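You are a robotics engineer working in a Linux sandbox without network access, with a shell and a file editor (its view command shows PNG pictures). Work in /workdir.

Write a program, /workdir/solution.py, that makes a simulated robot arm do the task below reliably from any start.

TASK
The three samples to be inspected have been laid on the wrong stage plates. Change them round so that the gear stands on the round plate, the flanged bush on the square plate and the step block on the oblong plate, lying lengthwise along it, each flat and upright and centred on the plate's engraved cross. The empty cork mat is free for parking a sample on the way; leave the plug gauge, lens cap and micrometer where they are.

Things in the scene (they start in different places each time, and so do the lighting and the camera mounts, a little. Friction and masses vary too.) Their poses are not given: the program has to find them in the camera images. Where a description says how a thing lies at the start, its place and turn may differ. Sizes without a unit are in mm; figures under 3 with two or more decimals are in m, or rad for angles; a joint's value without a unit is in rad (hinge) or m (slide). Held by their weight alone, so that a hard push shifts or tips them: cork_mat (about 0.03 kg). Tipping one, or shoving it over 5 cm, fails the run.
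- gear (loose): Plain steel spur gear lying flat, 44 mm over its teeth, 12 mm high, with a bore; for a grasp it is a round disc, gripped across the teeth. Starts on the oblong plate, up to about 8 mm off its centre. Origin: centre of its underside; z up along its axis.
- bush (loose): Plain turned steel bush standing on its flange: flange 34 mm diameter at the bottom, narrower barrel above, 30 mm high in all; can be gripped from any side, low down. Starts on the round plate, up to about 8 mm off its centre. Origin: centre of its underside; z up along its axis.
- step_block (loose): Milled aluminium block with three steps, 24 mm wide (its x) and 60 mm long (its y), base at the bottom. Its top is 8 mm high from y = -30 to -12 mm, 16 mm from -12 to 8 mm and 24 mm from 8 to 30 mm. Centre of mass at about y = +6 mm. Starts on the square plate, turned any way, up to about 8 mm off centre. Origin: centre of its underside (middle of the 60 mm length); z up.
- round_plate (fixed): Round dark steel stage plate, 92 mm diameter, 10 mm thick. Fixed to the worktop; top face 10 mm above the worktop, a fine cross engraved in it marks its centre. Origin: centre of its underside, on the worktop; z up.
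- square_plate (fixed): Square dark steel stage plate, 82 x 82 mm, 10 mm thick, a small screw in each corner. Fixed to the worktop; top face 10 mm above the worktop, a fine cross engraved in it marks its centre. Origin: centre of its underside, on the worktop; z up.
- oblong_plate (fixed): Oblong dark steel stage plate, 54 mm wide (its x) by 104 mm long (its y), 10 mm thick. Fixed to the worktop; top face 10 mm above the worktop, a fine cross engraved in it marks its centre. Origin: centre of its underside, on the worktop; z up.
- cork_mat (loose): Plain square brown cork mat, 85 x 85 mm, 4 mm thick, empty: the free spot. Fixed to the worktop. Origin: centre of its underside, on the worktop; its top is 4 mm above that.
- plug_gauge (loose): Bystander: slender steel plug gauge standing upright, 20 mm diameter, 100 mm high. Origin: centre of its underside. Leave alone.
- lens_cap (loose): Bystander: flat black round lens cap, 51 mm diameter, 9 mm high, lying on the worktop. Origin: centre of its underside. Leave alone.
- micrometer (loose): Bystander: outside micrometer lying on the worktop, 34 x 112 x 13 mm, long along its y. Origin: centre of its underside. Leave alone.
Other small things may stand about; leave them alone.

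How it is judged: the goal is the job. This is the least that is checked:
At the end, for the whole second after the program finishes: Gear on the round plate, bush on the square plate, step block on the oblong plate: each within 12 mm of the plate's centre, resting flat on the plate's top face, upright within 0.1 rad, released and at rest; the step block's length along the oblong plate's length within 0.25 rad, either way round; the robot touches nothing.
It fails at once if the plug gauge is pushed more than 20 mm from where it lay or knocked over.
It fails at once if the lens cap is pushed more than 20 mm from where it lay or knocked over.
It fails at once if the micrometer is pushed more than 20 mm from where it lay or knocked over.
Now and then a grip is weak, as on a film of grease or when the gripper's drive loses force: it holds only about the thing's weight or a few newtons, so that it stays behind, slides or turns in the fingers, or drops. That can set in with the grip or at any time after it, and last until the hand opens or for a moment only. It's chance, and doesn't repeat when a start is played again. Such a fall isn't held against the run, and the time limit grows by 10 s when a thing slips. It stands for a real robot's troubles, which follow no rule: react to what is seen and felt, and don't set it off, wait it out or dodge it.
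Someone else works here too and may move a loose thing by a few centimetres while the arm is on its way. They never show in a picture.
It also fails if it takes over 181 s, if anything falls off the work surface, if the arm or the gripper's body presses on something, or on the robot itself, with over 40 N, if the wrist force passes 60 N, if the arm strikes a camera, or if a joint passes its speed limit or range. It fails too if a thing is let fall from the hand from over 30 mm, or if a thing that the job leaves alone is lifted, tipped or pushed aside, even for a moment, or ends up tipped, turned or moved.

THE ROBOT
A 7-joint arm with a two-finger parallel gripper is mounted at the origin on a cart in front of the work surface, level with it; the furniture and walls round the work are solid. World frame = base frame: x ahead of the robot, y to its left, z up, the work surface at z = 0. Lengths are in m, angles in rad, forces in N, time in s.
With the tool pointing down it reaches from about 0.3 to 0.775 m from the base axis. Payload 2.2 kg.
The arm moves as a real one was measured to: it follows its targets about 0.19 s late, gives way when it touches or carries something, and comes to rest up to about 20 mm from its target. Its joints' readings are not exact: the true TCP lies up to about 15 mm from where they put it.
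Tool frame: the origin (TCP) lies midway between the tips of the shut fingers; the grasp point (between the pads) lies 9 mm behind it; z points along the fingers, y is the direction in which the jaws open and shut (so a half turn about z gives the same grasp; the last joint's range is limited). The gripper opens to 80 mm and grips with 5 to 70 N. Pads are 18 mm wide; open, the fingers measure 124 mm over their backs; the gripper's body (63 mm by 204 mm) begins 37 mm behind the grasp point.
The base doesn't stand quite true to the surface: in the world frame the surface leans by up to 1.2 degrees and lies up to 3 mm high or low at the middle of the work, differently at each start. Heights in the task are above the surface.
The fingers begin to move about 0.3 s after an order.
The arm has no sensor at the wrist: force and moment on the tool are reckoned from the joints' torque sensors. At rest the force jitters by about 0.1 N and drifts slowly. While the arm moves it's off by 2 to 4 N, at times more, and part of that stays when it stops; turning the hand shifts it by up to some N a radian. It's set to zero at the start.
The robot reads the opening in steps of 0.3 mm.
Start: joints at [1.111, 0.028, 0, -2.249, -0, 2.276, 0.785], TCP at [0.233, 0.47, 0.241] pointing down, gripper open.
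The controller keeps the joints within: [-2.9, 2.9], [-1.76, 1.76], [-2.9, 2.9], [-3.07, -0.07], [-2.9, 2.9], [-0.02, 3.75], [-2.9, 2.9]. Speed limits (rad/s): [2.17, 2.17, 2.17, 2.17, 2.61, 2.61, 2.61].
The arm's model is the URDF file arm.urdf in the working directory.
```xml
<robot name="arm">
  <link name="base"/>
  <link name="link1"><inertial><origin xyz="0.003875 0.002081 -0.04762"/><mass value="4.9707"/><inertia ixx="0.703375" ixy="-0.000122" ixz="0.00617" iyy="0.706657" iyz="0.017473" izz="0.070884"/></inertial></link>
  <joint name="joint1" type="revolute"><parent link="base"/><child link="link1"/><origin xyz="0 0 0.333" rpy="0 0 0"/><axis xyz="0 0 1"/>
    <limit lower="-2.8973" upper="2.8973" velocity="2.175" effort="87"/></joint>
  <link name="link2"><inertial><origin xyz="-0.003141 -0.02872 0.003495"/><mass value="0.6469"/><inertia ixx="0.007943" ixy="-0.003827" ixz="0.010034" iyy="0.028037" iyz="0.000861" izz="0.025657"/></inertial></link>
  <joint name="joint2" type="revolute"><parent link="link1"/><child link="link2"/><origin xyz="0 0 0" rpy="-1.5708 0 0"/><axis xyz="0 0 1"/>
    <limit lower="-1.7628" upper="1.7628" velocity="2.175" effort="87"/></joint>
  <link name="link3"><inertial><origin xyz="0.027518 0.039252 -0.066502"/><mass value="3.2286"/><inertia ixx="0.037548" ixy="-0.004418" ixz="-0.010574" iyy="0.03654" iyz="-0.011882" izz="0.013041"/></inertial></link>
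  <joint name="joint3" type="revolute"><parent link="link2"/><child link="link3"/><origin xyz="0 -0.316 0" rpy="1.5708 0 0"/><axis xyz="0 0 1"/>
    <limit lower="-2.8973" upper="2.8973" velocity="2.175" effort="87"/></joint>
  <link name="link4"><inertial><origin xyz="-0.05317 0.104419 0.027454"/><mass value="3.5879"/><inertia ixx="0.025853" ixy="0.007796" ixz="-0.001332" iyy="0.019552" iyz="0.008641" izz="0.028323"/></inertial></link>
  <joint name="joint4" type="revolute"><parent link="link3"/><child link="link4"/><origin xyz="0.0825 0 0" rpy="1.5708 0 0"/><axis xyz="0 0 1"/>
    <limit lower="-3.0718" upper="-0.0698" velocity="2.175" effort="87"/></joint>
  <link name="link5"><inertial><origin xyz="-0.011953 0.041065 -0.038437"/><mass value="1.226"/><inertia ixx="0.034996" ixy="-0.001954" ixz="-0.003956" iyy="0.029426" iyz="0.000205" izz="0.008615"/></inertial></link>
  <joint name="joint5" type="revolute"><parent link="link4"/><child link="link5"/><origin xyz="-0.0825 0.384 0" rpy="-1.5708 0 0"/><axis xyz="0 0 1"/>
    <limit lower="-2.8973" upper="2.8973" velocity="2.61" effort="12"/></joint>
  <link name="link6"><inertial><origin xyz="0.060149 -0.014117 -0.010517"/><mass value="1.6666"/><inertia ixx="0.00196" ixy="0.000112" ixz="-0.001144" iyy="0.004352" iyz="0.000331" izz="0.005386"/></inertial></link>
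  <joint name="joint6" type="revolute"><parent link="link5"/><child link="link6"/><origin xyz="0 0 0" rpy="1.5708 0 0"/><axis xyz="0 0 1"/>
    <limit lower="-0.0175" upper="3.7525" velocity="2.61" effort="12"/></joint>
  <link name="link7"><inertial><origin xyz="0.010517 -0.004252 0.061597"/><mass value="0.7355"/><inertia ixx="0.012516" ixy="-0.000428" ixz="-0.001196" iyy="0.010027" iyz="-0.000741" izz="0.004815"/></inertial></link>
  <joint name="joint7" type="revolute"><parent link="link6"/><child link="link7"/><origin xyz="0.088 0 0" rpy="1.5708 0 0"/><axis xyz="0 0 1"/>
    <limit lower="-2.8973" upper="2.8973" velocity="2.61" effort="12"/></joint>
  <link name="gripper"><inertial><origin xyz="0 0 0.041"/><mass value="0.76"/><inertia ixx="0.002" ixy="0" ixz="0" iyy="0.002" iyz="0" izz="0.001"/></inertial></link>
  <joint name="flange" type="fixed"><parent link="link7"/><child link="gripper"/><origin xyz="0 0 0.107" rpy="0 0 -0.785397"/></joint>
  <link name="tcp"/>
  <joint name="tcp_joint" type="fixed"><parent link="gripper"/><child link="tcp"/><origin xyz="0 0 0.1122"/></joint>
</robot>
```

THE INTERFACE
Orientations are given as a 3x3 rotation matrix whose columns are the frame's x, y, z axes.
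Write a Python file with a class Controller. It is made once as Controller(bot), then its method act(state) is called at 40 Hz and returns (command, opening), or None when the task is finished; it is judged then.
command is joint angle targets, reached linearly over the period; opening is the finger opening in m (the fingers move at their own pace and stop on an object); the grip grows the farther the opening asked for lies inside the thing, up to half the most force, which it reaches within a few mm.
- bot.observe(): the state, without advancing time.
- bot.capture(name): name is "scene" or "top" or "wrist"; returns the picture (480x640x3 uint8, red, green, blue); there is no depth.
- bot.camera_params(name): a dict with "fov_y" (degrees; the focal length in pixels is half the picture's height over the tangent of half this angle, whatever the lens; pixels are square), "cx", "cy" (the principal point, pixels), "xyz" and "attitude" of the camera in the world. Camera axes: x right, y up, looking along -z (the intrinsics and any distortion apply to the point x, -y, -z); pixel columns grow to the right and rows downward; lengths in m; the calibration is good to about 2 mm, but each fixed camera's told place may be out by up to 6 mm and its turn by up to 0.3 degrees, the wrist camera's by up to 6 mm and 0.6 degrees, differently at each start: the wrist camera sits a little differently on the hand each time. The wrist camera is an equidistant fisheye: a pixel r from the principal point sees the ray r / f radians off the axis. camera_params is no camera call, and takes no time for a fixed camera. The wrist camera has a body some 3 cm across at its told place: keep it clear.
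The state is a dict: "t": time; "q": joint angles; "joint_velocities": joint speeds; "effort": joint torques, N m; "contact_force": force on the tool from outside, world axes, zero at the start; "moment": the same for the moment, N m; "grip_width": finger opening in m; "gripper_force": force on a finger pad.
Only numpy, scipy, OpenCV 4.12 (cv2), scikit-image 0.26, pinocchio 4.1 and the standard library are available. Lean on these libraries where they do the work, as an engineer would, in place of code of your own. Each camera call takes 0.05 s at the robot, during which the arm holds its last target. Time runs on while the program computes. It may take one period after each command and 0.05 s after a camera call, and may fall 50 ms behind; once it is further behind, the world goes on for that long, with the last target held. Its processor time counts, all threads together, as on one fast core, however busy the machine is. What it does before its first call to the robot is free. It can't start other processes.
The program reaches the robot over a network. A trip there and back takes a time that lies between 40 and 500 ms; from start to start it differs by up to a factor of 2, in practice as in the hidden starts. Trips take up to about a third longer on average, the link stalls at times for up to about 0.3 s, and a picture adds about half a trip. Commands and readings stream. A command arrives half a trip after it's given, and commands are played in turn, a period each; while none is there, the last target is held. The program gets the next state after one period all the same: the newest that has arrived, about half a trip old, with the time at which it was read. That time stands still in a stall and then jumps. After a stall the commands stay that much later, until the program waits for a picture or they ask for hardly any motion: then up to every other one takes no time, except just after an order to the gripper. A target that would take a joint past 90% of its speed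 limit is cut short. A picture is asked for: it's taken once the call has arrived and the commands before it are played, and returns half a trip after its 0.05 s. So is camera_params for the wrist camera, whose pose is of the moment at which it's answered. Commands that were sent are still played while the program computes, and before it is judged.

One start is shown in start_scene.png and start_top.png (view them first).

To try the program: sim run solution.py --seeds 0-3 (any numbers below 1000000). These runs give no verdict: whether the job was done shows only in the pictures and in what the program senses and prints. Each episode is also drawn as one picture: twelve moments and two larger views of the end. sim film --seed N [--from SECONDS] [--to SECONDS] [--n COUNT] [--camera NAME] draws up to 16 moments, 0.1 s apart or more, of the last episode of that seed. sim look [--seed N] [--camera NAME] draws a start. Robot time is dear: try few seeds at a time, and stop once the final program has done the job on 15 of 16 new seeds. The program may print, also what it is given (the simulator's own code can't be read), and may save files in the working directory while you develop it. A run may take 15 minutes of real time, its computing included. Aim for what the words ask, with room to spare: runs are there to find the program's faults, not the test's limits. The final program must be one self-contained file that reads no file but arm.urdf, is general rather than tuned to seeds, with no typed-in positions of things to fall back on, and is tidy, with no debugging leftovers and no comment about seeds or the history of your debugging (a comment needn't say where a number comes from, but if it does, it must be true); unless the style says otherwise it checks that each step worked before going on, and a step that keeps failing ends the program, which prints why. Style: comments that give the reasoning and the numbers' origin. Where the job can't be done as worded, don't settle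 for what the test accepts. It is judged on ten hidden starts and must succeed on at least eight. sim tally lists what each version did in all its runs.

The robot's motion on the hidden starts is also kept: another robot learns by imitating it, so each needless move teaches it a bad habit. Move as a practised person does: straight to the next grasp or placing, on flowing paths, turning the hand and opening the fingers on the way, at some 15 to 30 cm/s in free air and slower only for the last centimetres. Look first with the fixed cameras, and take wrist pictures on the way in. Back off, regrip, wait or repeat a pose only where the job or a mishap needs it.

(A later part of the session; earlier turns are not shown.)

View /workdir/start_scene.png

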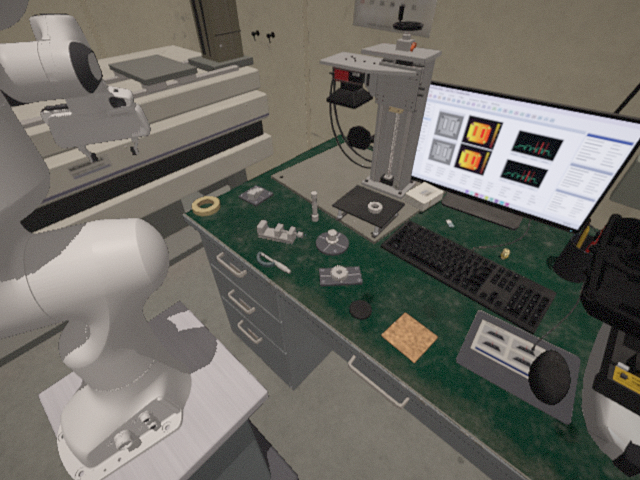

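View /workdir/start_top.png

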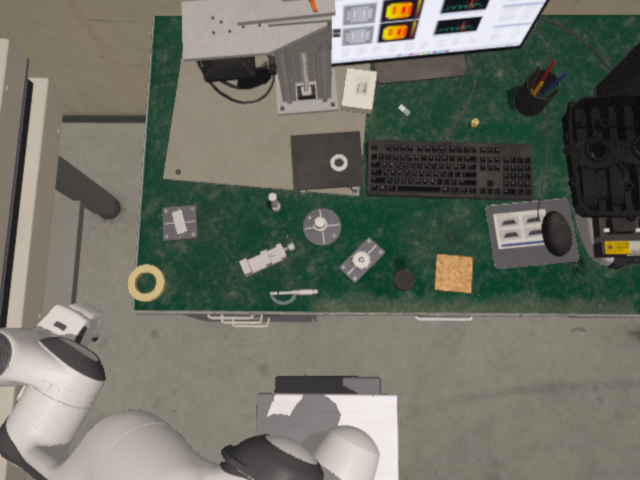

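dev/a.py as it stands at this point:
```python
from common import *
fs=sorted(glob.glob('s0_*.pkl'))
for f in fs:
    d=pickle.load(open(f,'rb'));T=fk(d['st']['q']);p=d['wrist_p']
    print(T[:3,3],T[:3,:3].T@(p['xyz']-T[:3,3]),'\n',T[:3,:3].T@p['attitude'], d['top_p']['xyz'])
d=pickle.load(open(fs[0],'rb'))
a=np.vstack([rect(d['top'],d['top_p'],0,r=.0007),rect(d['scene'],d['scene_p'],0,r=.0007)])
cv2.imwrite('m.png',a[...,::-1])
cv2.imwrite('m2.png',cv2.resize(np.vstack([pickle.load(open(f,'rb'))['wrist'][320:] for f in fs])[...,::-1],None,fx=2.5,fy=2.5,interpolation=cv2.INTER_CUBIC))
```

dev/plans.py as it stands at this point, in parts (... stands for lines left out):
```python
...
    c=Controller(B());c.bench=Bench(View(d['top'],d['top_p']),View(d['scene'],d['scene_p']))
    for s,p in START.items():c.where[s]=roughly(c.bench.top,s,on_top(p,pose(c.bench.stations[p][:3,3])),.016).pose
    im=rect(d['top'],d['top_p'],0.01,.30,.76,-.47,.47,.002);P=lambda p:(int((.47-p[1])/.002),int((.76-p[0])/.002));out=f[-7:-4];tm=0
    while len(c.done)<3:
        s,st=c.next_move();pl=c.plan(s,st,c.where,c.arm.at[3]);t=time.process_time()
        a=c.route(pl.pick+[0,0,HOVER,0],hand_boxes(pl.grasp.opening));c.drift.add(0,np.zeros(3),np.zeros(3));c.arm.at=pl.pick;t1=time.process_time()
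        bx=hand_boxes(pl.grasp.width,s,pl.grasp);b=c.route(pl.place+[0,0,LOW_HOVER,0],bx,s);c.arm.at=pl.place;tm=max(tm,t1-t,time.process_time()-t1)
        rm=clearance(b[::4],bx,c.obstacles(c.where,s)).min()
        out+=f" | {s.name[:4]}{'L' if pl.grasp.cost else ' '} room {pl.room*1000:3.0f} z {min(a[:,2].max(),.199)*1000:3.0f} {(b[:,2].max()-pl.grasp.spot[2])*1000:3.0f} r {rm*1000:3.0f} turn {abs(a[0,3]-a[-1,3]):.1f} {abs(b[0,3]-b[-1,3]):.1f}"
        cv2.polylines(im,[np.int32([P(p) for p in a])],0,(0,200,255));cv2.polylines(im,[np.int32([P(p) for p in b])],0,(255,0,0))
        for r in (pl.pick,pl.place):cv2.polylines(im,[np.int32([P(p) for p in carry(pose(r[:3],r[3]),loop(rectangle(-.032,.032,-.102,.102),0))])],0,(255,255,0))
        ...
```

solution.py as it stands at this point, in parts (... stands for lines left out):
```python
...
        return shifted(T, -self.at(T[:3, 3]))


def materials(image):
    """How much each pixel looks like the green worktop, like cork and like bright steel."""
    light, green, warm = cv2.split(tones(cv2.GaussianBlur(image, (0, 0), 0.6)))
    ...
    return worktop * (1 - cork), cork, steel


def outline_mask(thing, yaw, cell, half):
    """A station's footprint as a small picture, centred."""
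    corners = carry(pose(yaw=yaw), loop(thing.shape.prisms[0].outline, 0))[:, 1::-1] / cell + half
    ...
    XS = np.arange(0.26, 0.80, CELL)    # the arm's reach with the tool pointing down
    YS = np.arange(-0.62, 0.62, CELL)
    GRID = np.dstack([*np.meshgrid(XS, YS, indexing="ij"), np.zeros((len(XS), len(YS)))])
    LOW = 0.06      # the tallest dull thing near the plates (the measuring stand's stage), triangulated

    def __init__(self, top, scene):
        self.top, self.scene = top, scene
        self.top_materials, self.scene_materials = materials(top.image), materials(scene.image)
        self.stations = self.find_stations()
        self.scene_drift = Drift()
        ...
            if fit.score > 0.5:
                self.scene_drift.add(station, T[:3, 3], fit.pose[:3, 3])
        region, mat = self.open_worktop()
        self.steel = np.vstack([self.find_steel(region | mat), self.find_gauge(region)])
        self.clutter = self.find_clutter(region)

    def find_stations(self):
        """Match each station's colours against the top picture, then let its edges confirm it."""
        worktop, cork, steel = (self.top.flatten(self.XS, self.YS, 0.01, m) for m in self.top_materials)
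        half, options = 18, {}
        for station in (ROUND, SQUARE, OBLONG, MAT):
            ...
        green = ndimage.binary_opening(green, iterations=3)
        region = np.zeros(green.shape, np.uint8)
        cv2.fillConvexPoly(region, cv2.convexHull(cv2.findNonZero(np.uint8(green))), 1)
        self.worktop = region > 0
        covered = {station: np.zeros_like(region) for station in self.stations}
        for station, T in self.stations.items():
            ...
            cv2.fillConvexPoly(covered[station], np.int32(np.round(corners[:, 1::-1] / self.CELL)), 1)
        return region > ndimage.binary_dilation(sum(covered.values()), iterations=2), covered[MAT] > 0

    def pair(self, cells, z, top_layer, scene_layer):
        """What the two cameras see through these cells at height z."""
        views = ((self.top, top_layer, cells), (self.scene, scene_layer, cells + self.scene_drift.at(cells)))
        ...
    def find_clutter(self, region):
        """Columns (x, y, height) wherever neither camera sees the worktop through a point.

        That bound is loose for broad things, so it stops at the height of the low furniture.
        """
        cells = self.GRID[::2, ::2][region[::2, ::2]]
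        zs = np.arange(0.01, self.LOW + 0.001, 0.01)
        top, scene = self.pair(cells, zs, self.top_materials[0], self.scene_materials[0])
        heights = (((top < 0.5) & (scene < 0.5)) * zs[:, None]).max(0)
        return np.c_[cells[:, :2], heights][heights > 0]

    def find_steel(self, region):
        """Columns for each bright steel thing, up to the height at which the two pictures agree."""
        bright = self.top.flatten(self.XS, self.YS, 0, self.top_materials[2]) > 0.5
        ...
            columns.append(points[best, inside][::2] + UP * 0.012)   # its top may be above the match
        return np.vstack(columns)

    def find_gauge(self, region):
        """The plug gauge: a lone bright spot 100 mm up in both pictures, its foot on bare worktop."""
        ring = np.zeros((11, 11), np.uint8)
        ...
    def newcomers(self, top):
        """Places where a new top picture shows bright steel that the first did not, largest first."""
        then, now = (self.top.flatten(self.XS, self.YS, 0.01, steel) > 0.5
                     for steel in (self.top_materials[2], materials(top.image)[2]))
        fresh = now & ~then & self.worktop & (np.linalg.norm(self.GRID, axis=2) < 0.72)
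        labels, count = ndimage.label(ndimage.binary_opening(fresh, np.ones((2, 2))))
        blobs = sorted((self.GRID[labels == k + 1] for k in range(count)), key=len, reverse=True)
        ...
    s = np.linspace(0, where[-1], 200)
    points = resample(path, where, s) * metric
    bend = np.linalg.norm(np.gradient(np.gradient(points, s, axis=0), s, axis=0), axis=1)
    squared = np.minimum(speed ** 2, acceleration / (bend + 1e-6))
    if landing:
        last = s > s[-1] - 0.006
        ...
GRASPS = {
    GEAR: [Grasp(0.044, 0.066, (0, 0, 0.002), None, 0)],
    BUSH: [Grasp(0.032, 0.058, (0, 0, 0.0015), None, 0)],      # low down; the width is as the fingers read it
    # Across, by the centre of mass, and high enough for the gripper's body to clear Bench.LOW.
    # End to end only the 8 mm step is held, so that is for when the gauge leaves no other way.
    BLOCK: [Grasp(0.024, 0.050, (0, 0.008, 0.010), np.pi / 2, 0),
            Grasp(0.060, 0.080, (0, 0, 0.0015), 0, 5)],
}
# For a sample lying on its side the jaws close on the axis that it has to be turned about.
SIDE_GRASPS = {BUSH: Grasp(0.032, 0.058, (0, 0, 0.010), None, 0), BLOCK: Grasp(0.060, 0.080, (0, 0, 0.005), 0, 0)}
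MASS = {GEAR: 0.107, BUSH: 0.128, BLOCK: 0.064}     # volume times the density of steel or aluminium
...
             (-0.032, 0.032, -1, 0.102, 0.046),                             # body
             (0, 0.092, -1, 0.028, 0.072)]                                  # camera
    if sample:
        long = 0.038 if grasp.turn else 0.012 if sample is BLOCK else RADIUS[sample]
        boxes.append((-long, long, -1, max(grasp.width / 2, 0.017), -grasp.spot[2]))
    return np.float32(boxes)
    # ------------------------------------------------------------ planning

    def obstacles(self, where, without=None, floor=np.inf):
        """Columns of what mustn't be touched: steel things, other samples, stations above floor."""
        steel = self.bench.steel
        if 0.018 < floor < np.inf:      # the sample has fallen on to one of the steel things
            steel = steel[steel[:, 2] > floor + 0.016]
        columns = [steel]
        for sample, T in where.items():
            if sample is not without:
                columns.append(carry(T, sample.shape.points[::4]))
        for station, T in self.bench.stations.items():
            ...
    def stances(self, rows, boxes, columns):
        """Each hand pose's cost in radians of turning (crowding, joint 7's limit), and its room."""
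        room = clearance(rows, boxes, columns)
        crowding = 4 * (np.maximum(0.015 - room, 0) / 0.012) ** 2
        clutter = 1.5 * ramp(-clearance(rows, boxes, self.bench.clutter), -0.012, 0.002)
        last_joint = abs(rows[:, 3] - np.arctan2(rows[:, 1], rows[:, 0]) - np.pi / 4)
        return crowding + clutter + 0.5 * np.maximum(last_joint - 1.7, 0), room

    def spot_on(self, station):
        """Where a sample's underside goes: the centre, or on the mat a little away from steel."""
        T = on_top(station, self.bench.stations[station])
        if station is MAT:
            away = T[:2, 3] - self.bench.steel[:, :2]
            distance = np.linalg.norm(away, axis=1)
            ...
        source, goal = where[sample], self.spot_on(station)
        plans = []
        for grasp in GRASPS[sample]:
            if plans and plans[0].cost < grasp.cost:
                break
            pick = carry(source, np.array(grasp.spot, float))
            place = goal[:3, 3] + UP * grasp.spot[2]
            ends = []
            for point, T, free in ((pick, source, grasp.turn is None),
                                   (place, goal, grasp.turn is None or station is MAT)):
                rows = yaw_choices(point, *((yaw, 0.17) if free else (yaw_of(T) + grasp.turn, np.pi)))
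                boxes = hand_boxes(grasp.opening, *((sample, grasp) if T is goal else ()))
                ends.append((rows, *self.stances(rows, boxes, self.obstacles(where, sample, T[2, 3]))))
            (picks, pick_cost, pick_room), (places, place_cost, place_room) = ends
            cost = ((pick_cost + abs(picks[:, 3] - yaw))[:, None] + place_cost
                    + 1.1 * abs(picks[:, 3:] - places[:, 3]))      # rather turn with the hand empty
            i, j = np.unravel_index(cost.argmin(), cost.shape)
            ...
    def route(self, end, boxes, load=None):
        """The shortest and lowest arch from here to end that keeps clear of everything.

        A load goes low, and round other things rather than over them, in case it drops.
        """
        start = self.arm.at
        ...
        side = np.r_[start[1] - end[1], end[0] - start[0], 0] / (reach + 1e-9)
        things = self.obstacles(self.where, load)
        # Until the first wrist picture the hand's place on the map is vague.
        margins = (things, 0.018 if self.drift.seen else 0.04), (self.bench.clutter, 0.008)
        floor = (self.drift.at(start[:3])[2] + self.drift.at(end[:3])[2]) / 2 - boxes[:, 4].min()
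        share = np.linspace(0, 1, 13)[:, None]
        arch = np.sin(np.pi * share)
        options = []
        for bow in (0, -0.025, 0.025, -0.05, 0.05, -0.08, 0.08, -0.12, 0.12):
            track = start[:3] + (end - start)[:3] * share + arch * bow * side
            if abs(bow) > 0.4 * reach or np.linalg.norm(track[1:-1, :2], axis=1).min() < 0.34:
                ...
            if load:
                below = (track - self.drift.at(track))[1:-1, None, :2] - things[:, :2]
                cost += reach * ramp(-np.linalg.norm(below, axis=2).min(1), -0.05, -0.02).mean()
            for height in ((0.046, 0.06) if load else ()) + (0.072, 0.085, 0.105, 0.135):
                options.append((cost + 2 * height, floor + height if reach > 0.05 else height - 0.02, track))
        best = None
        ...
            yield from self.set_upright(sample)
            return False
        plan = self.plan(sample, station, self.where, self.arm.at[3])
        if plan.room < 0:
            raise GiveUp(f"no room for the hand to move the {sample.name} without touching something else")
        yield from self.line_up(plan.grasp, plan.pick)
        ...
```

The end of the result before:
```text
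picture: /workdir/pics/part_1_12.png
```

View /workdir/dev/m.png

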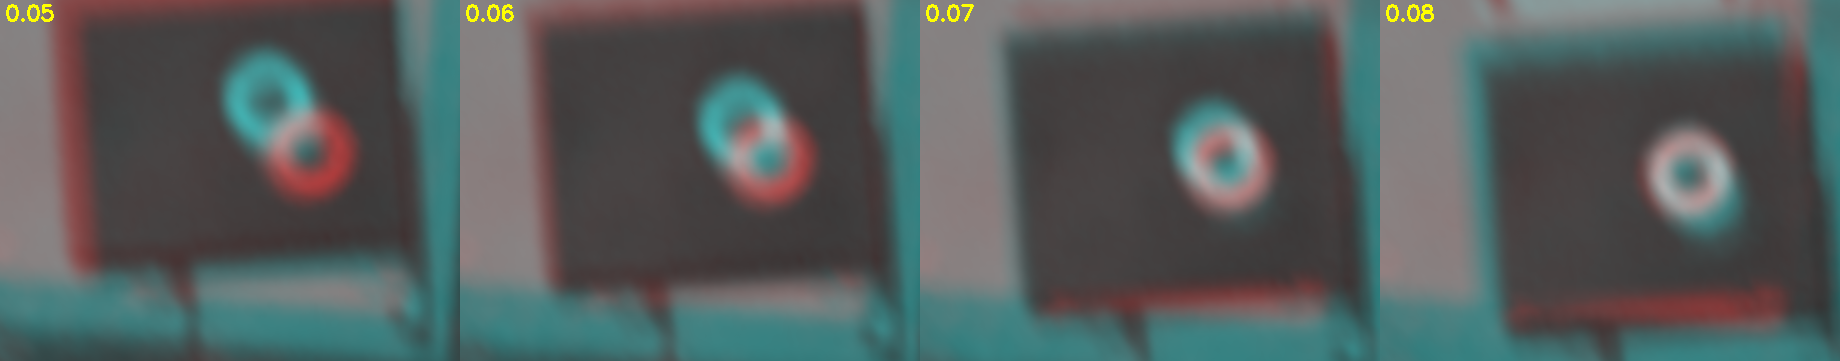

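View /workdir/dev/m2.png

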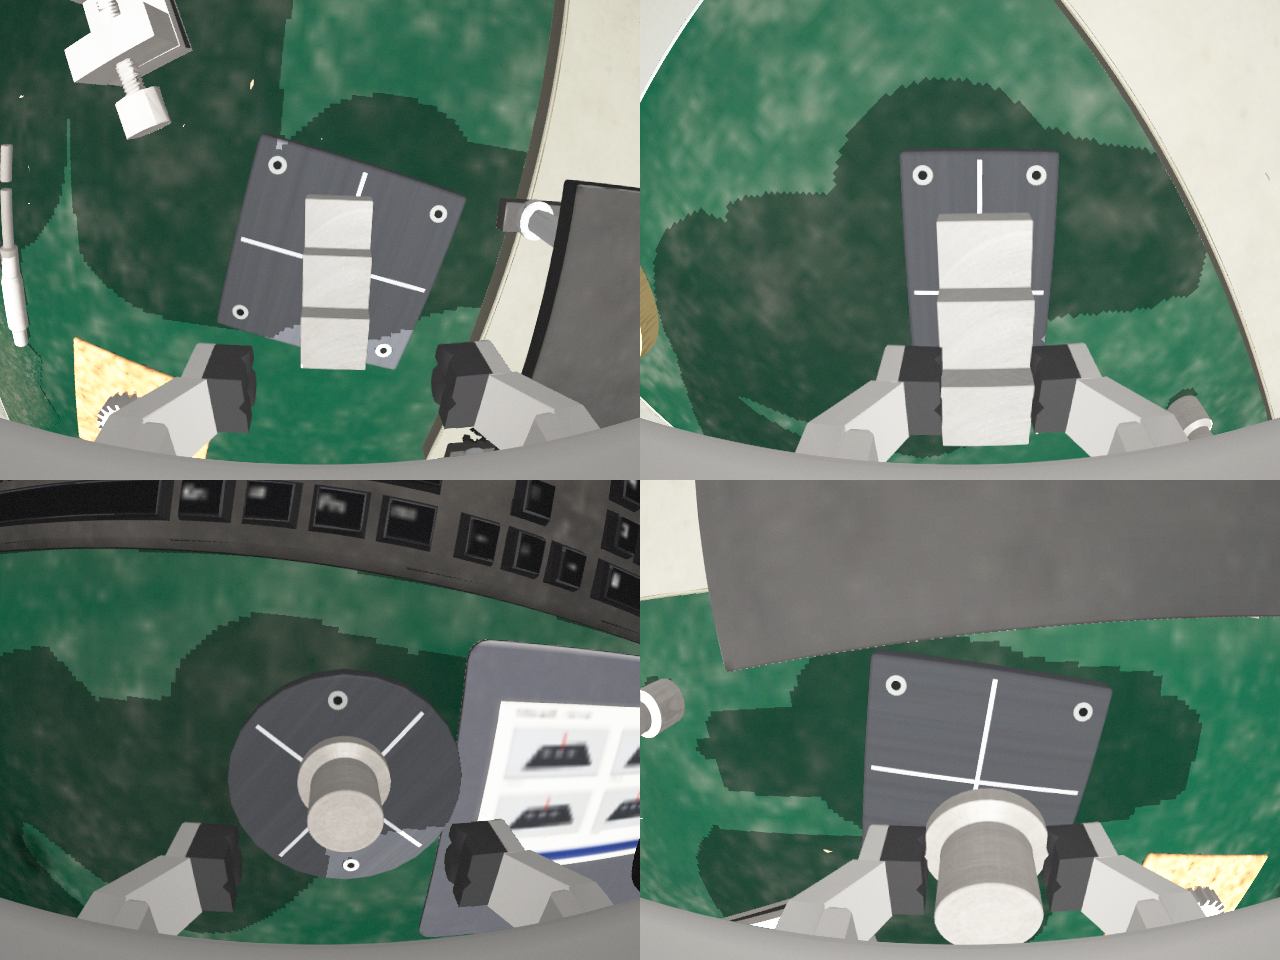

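```bash
cd /workdir; cat > dev/ed.py <<'E'
s=open('/workdir/solution.py').read()
def rep(a,b):
    global s
    assert s.count(a)>=1,a
    s=s.replace(a,b)
def between(a,b,new):
    global s
    i=s.index(a);j=s.index(b,i) if b else len(s);s=s[:i]+new+s[j:]
def save():open('/workdir/solution.py','w').write(s)
E
python - <<'E'
exec(open('dev/ed.py').read())
between("def materials(","def outline_mask",'''Materials = namedtuple("Materials", "worktop cork steel dark")


def materials(image):
    """How much each pixel looks like each material; the limits lie between values measured for them."""
    light, green, warm = cv2.split(tones(cv2.GaussianBlur(image, (0, 0), 0.6)))
    cork = ramp(warm, 0.33, 0.48) * ramp(light, 4.4, 4.8)
    worktop = ramp(green, 0.12, 0.28) * (1 - cork)
    # Steel stands out from whatever lies within some 50 mm (21 pixels) of it.
    lift = cv2.morphologyEx(light, cv2.MORPH_TOPHAT, np.ones((21, 21), np.uint8))
    steel = ramp(lift, 0.12, 0.3) * ramp(light, 4.95, 5.15) * (1 - cork)
    return Materials(worktop, cork, steel, (1 - ramp(light, 4.6, 4.8)) * (1 - worktop))


''')
rep("worktop, cork, steel = (self.top.flatten(self.XS, self.YS, 0.01, m) for m in self.top_materials)","worktop, cork, steel, _ = (self.top.flatten(self.XS, self.YS, 0.01, m) for m in self.top_materials)")
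for k,n in ((0,'worktop'),(2,'steel')):
    for w in ('top_materials','scene_materials','layers'):s=s.replace(f"{w}[{k}]",f"{w}.{n}")
rep("materials(top.image)[2]","materials(top.image).steel")
between("    def find_steel","    def find_gauge",'''    def find_blobs(self, region, material, width, allowance):
        """Columns for each thing of one material, up to the height at which the two pictures agree.

        Parts less than width cells across are dropped; a top may be an allowance above the match.
        """
        top, scene = getattr(self.top_materials, material), getattr(self.scene_materials, material)
        found = (self.top.flatten(self.XS, self.YS, 0, top) > 0.5) & region
        labels, count = ndimage.label(ndimage.binary_opening(found, np.ones((width, width))))
        zs, columns = np.arange(0, 0.092, 0.003), [np.zeros((0, 3))]
        for k in range(1, count + 1):
            blob = labels == k
            if blob.sum() < 8:
                continue
            # Only the outline tells the height, and only the outline can be met from the side.
            inner = ndimage.binary_erosion(blob, iterations=3)
            band = ndimage.binary_dilation(blob, iterations=3) & ~inner
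            cells, inside = self.GRID[band], blob[band]
            points = cells - (cells - self.top.eye) / self.top.eye[2] * zs[:, None, None]
            seen = self.scene.sample(self.scene.project(points + self.scene_drift.at(cells.mean(0))), scene)
            best = (seen[:, inside].mean(1) - seen[:, ~inside].mean(1)).argmax()
            columns.append(points[best, inside][::2] + UP * allowance)
        return np.vstack(columns)

''')
rep("        self.steel = np.vstack([self.find_steel(region | mat), self.find_gauge(region)])","        self.solids = np.vstack([self.find_blobs(region | mat, \"steel\", 2, 0.012),\n                                 self.find_blobs(region, \"dark\", 6, 0.002), self.find_gauge(region)])")
rep("self.bench.steel","self.bench.solids")
rep("    LOW = 0.06      # the tallest dull thing near the plates (the measuring stand's stage), triangulated\n","    LOW = 0.06      # allowed for things whose height isn't measured\n")
rep("so it stops at the height of the low furniture.","so it stops at LOW.")
between("        steel = self.bench.solids","        for sample, T in where.items():\n            if sample is not without",'''        solids = self.bench.solids
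        if 0.018 < floor < np.inf:      # the sample has fallen on to one of them
            solids = solids[solids[:, 2] > floor + 0.016]
        columns = [solids]
''')
rep("steel things, other samples, stations above floor","measured things, other samples, stations above floor")
rep("or on the mat a little away from steel.","or on the mat a little away from a neighbour.")
between("    # Across, by the centre","# For a sample lying",'''    # Best across, by the centre of mass.  The others hold less of it, and are for when the
    # gripper's body would meet something: high on the top step, or end to end by the 8 mm step.
    BLOCK: [Grasp(0.024, 0.050, (0, 0.008, 0.008), np.pi / 2, 0),
            Grasp(0.024, 0.050, (0, 0.016, 0.0145), np.pi / 2, 2),
            Grasp(0.060, 0.080, (0, 0, 0.0015), 0, 3)],
}
''')
rep("            if plans and plans[0].cost < grasp.cost:","            if plans and min(plan.cost for plan in plans) < grasp.cost:")
rep("        crowding = 4 * (np.maximum(0.015 - room, 0) / 0.012) ** 2\n","        crowding = 4 * (np.maximum(0.015 - room, 0) / 0.012) ** 2 + 0.8 * ramp(-room, -0.04, -0.015)\n")
rep("        long = 0.038 if grasp.turn else 0.012 if sample is BLOCK else RADIUS[sample]","        long = 0.03 + grasp.spot[1] if grasp.turn else 0.012 if sample is BLOCK else RADIUS[sample]")
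rep("            place = goal[:3, 3] + UP * grasp.spot[2]\n","")
between("            ends = []\n","            (picks, pick_cost",'''            picks = yaw_choices(pick, *((yaw, 0.17) if grasp.turn is None else (yaw_of(source) + grasp.turn, np.pi)))
            places = yaw_choices(goal[:3, 3] + UP * grasp.spot[2], *(
                (yaw, 0.17) if grasp.turn is None or station is MAT else (yaw_of(goal) + grasp.turn, np.pi)))
            pick_cost, pick_room = self.stances(picks, hand_boxes(grasp.opening),
                                                self.obstacles(where, sample, source[2, 3]))
            place_cost, place_room = self.stances(places, hand_boxes(grasp.opening, sample, grasp),
                                                  self.obstacles(where, sample, goal[2, 3]))
''')
rep("            (picks, pick_cost, pick_room), (places, place_cost, place_room) = ends\n","")
between("        for bow in (0, -0.025","            for height in",'''        for bow in [0] + [b for b in (-0.025, 0.025, -0.05, 0.05, -0.08, 0.08) if abs(b) < 0.4 * reach]:
            track = start[:3] + (end - start)[:3] * share + arch * bow * side
            cost = arc_lengths(track[:, :2])[-1]
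            if load:
                way = (track - self.drift.at(track))[1:-1]
                apart = np.linalg.norm(way[:, None, :2] - things[:, :2], axis=2).min(1)
                cost += reach * (ramp(-apart, -0.05, -0.02) + 2 * ramp(-self.bench.inland(way), -0.09, -0.04)).mean()
''')
rep("A load goes low, and round other things rather than over them, in case it drops.","In case it drops, a load goes low, away from the bench's edge, and round other things.")
rep("    def pair(self",'''    def inland(self, points):
        """How far points are from the worktop's edge."""
        cells = (points[:, :2] - self.GRID[0, 0, :2]).T / self.CELL
        return ndimage.map_coordinates(self.worktop, cells, order=0)

    def pair(self''')
rep("self.worktop = region > 0","self.worktop = cv2.distanceTransform(region, cv2.DIST_L2, 3) * self.CELL")
rep("fresh = now & ~then & self.worktop &","fresh = now & ~then & (self.worktop > 0) &")
rep("0.018 if self.drift.seen else 0.04","0.014 if self.drift.seen else 0.04")
rep("if plan.room < 0:","if plan.room < -0.003:      # the columns are about that much too large")
rep("squared = np.minimum(speed ** 2, acceleration / (bend + 1e-6))","squared = np.minimum(speed ** 2, 1.8 * acceleration / (bend + 1e-6))")
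save()
E
cd dev; sed -i 's/bench.steel/bench.solids/' harness.py; sed -i "s/{'L' if pl.grasp.cost else ' '}/{pl.grasp.cost}/; s/^    while len(c.done)<3:/    so=c.bench.solids;q=so[(abs(so[:,0]-.615)<.015)\&(abs(so[:,1]-.03)<.04)];out+=f' stage {q[:,2].max(initial=0)*1000:.0f} n {len(so)}'\n    for p in so: cv2.circle(im,P(p),1,(255,0,0) if p[2]>.085 else (255,160,0) if p[2]>.058 else (255,0,255) if p[2]>.03 else (0,255,255),-1)\n&/; s/ turn {.*:.1f}\"/\"/" plans.py; OMP_NUM_THREADS=1 python plans.py
```

View /workdir/dev/m2.png

```text
000 stage 71 n 1200 | bush0 room  22 z 199  80 r  16 | gear0 room  32 z  79  80 r  17 | step0 room  10 z  80  54 r  10 | bush0 room  19 z  80  52 r  35 0.02
001 stage 62 n 1206 | bush0 room  34 z 199  80 r  20 | gear0 room  37 z  79  80 r  31 | step0 room  33 z  80  80 r  35 | bush0 room  32 z  79  53 r  49 0.12
002 stage 65 n 1210 | bush0 room  24 z 199  54 r  17 | gear0 room  22 z  79  54 r  18 | step0 room  20 z  80  80 r  20 | bush0 room  30 z  79  53 r  30 0.02
003 stage 68 n 1204 | step0 room   6 z 199 143 r   6 | bush0 room  35 z  79  54 r  18 | gear0 room  15 z  80  79 r  16 | step0 room  27 z  79  54 r  41 0.05
004 stage 65 n 1362 | gear0 room  26 z 199  80 r  16 | step2 room   8 z  79  68 r   8 | bush0 room  27 z  80  54 r  35 | gear0 room  24 z  79  54 r  46 0.02
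005 stage 62 n 1334 | bush0 room  26 z 199 113 r  20 | gear0 room  31 z  80  80 r  17 | step0 room  35 z  80  53 r  46 | bush0 room  27 z  80  53 r  27 0.02
006 stage 62 n 1379 | bush0 room  19 z 199  80 r  22 | gear0 room  41 z  78  80 r  22 | step0 room  26 z  80  54 r  26 | bush0 room  21 z  79  53 r  21 0.01
007 stage 65 n 1228 | bush0 room  13 z 199  80 r  22 | gear0 room  21 z  80  80 r  21 | step0 room  10 z  80  68 r  10 | bush0 room  13 z  80  53 r  13 0.03
008 stage 62 n 1207 | step0 room  66 z 199  80 r  26 | bush0 room  22 z  80  53 r  22 | gear0 room  11 z  80  54 r  19 | step0 room  10 z  80  80 r  19 0.03
009 stage 62 n 1305 | gear0 room  27 z 199  80 r  22 | step0 room  72 z  80  80 r  29 | bush0 room  21 z  80  54 r  30 | gear0 room  24 z  80  68 r  27 0.03
010 stage 65 n 1198 | gear0 room  13 z 199  80 r  13 | step0 room  14 z  80  80 r  14 | bush0 room  32 z  79  53 r  60 | gear0 room  16 z  80  80 r  16 0.03
011 stage 65 n 1229 | bush0 room  32 z 199  93 r  16 | gear0 room  30 z  80  53 r  30 | step0 room  19 z  80  54 r  40 | bush0 room  42 z  80  80 r  20 0.02
012 stage 68 n 1306 | gear0 room  25 z 199  80 r  20 | step3 room  14 z  79 113 r  14 | bush0 room  14 z  80  54 r  14 | gear0 room  11 z  79  54 r  37 0.02
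013 stage 62 n 1187 | bush0 room  53 z 199  93 r  15 | gear0 room  27 z  80  54 r  21 | step0 room  13 z  79  53 r  37 | bush0 room  51 z  80  80 r  15 0.01
014 stage 68 n 1196 | gear0 room  30 z 199  80 r  17 | step0 room  13 z  79  80 r  13 | bush0 room  21 z  80  54 r  27 | gear0 room  19 z  79  52 r  19 0.02
015 stage 65 n 1345 | bush0 room  31 z 199  80 r  21 | gear0 room  18 z  80  53 r  18 | step0 room   8 z  79  54 r  36 | bush0 room  32 z  80  80 r  17 0.02
016 stage 62 n 1285 | step0 room  47 z 199  80 r  24 | bush0 room  26 z  79  80 r  22 | gear0 room  36 z  80  68 r  40 | step0 room  50 z  79  53 r  53 0.01
017 stage 68 n 1209 | bush0 room  32 z 199 143 r  32 | gear0 room  28 z  80  80 r  17 | step0 room  20 z  80  54 r  20 | bush0 room  20 z  80  53 r  32 0.04
018 stage 65 n 1188 | step0 room  37 z 199  68 r  18 | bush0 room  44 z  79  80 r  21 | gear0 room  16 z  80  54 r  16 | step0 room  25 z  79  53 r  33 0.01
019 stage 65 n 1208 | step0 room  40 z 199  80 r  17 | bush0 room  18 z  79  80 r  18 | gear0 room  18 z  80  54 r  21 | step0 room  21 z  78  54 r  37 0.02
020 stage 74 n 1233 | gear0 room  10 z 199  68 r  10 | step0 room  15 z  79  53 r  15 | bush0 room  29 z  80  80 r  20 | gear0 room  25 z  79  80 r  19 0.02
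021 stage 62 n 1182 | gear0 room  33 z 199  80 r  19 | step0 room  16 z  79  80 r  28 | bush0 room  49 z  80  53 r  66 | gear0 room  41 z  79  54 r  24 0.01
022 stage 62 n 1239 | step0 room  34 z 199  80 r  16 | bush0 room  40 z  78  93 r  15 | gear0 room  30 z  80  53 r  31 | step0 room  25 z  79  54 r  37 0.02
023 stage 68 n 1295 | bush0 room  14 z 199  80 r  23 | gear0 room  25 z  80  53 r  31 | step0 room  25 z  80  53 r  50 | bush0 room  14 z  80  80 r  14 0.01
024 stage 65 n 1409 | gear0 room  51 z 199  80 r  18 | step0 room  -7 z  80  54 r  -7 | bush0 room  13 z  79  53 r  24 | gear0 room  38 z  80  80 r  17 0.03
025 stage 62 n 1166 | step0 room  50 z 199  80 r  25 | bush0 room  25 z  79  80 r  23 | gear0 room  29 z  80  52 r  54 | step0 room  46 z  79  53 r  54 0.02
026 stage 62 n 1237 | bush0 room  20 z 199  80 r  18 | gear0 room  26 z  80  53 r  37 | step0 room  25 z  80  54 r  13 | bush0 room  15 z  80  80 r  18 0.02
027 stage 65 n 1193 | gear0 room  45 z 199  80 r  21 | step0 room  25 z  79  80 r  25 | bush0 room  19 z  80  54 r  23 | gear0 room  22 z  79  53 r  47 0.02
028 stage 65 n 1267 | step2 room   6 z 199  80 r   6 | bush0 room  29 z  93  54 r  38 | gear0 room  38 z  80  78 r  56 | step2 room  14 z  80  80 r  14 0.03
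029 stage 65 n 1198 | bush0 room  16 z 199  54 r  15 | gear0 room  19 z  80  53 r  36 | step0 room  56 z  80  52 r  60 | bush0 room  22 z  80  80 r  22 0.02
```

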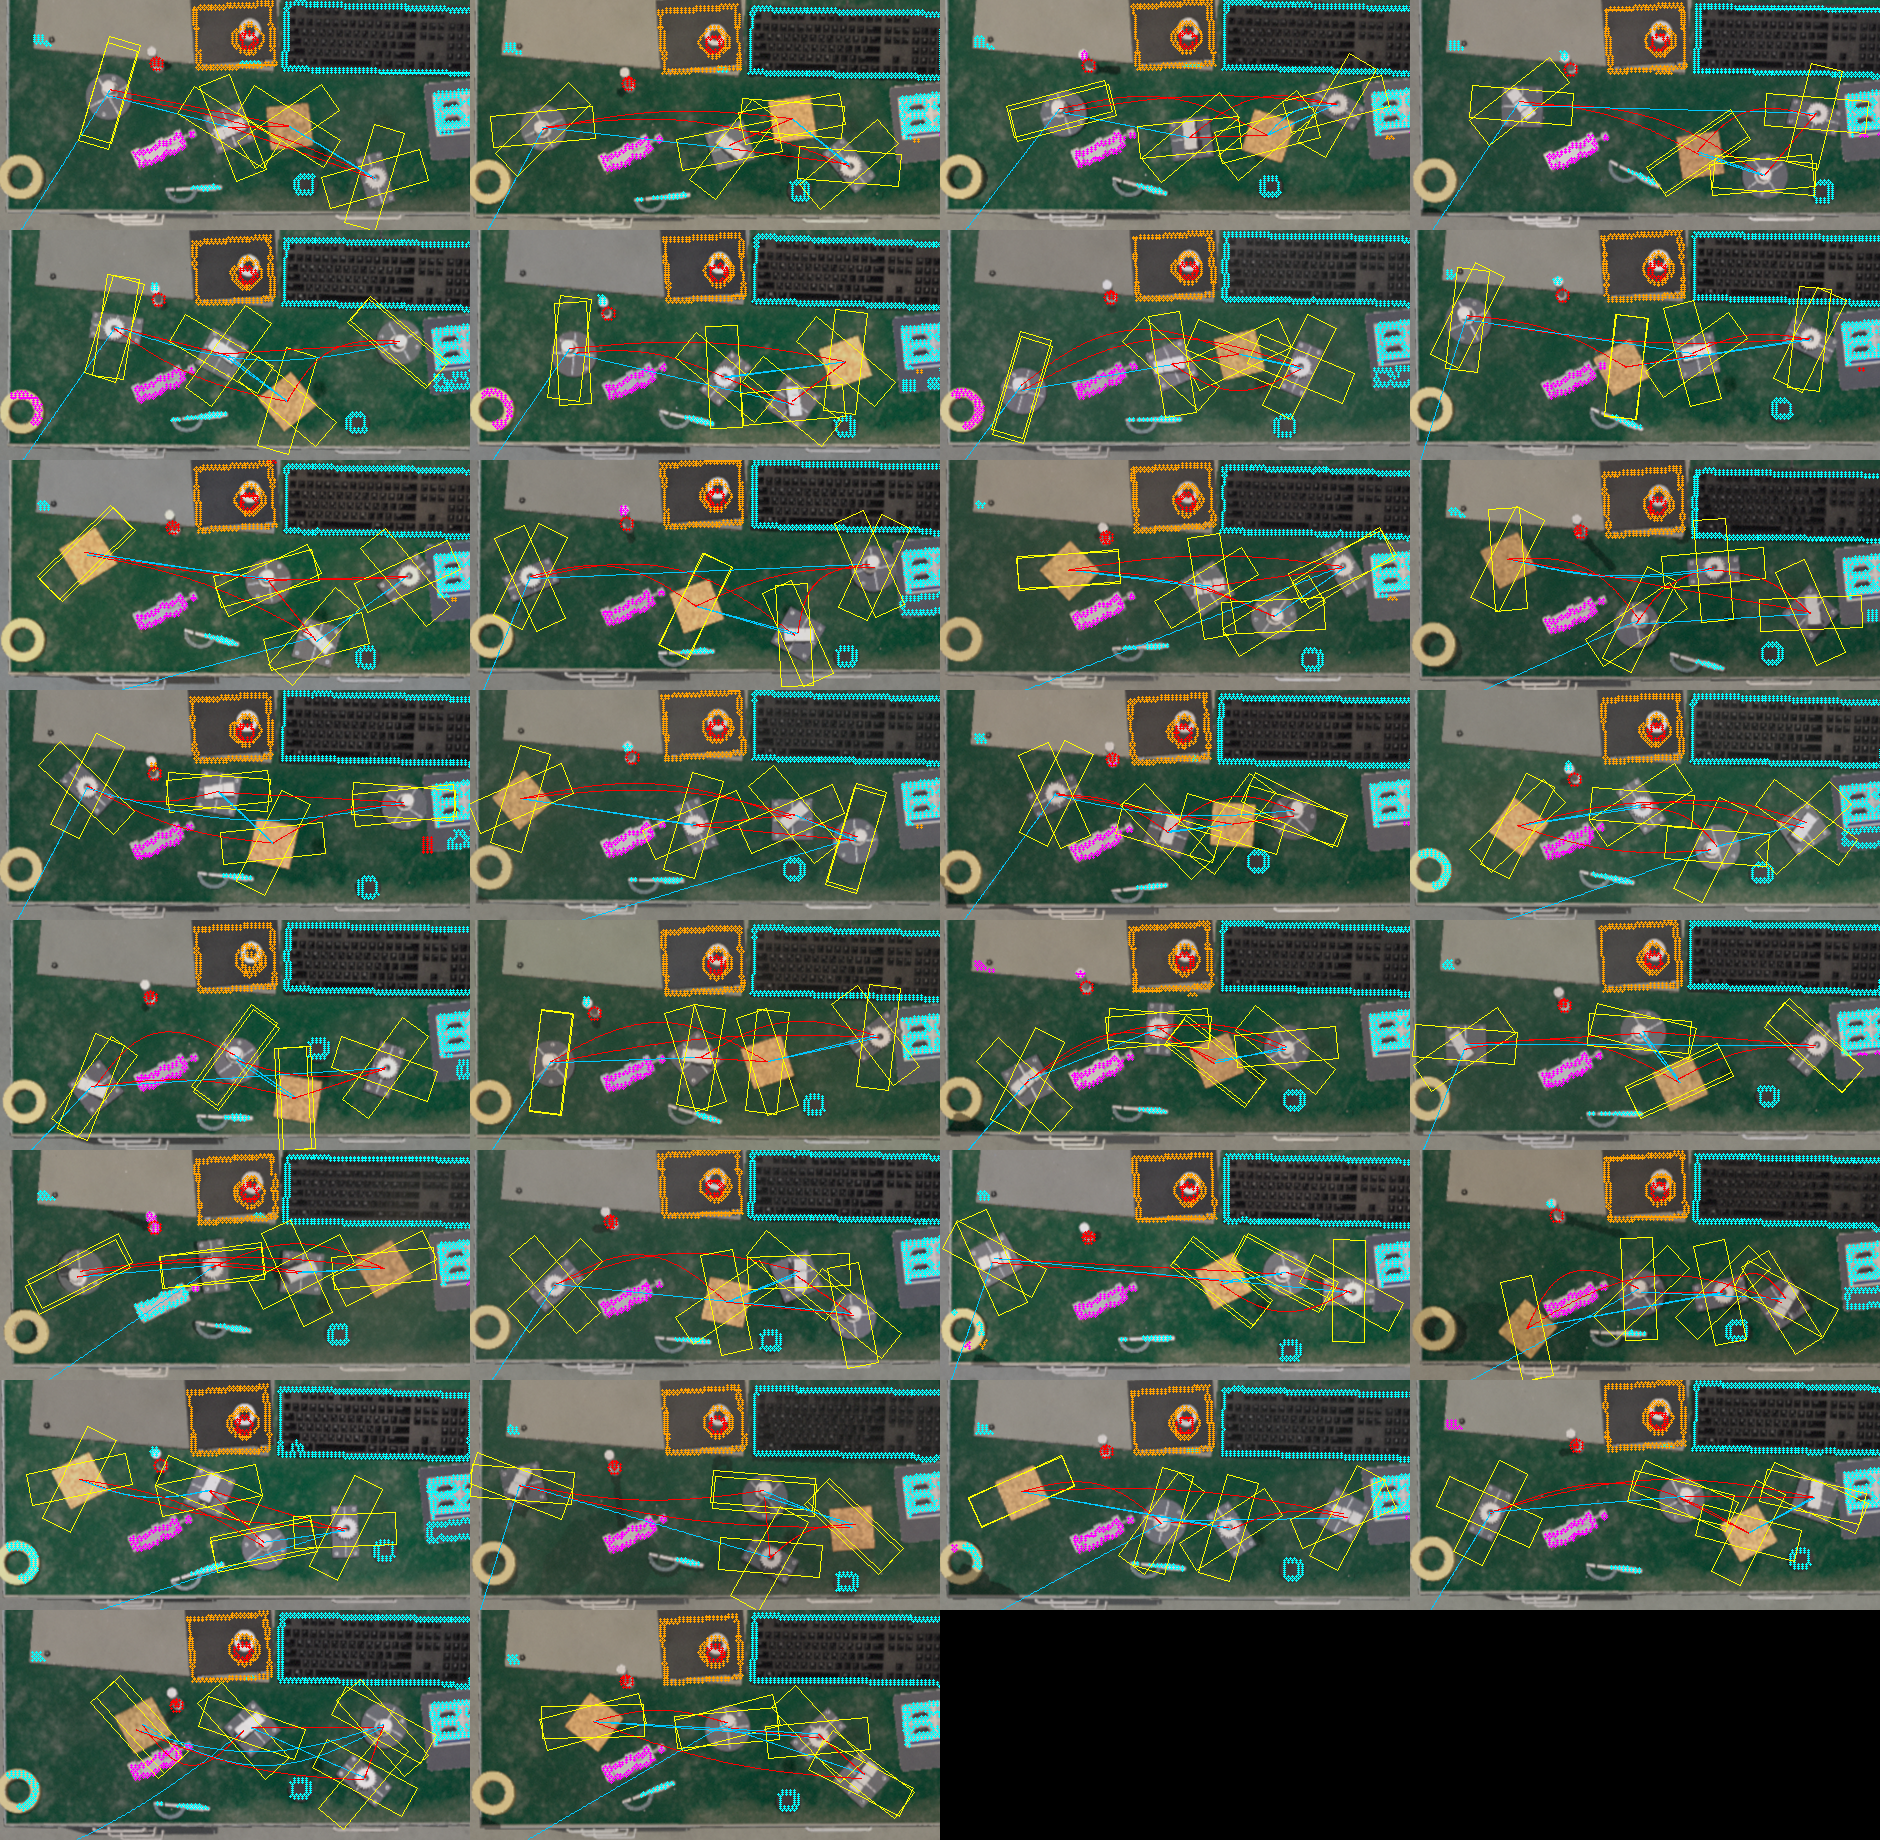

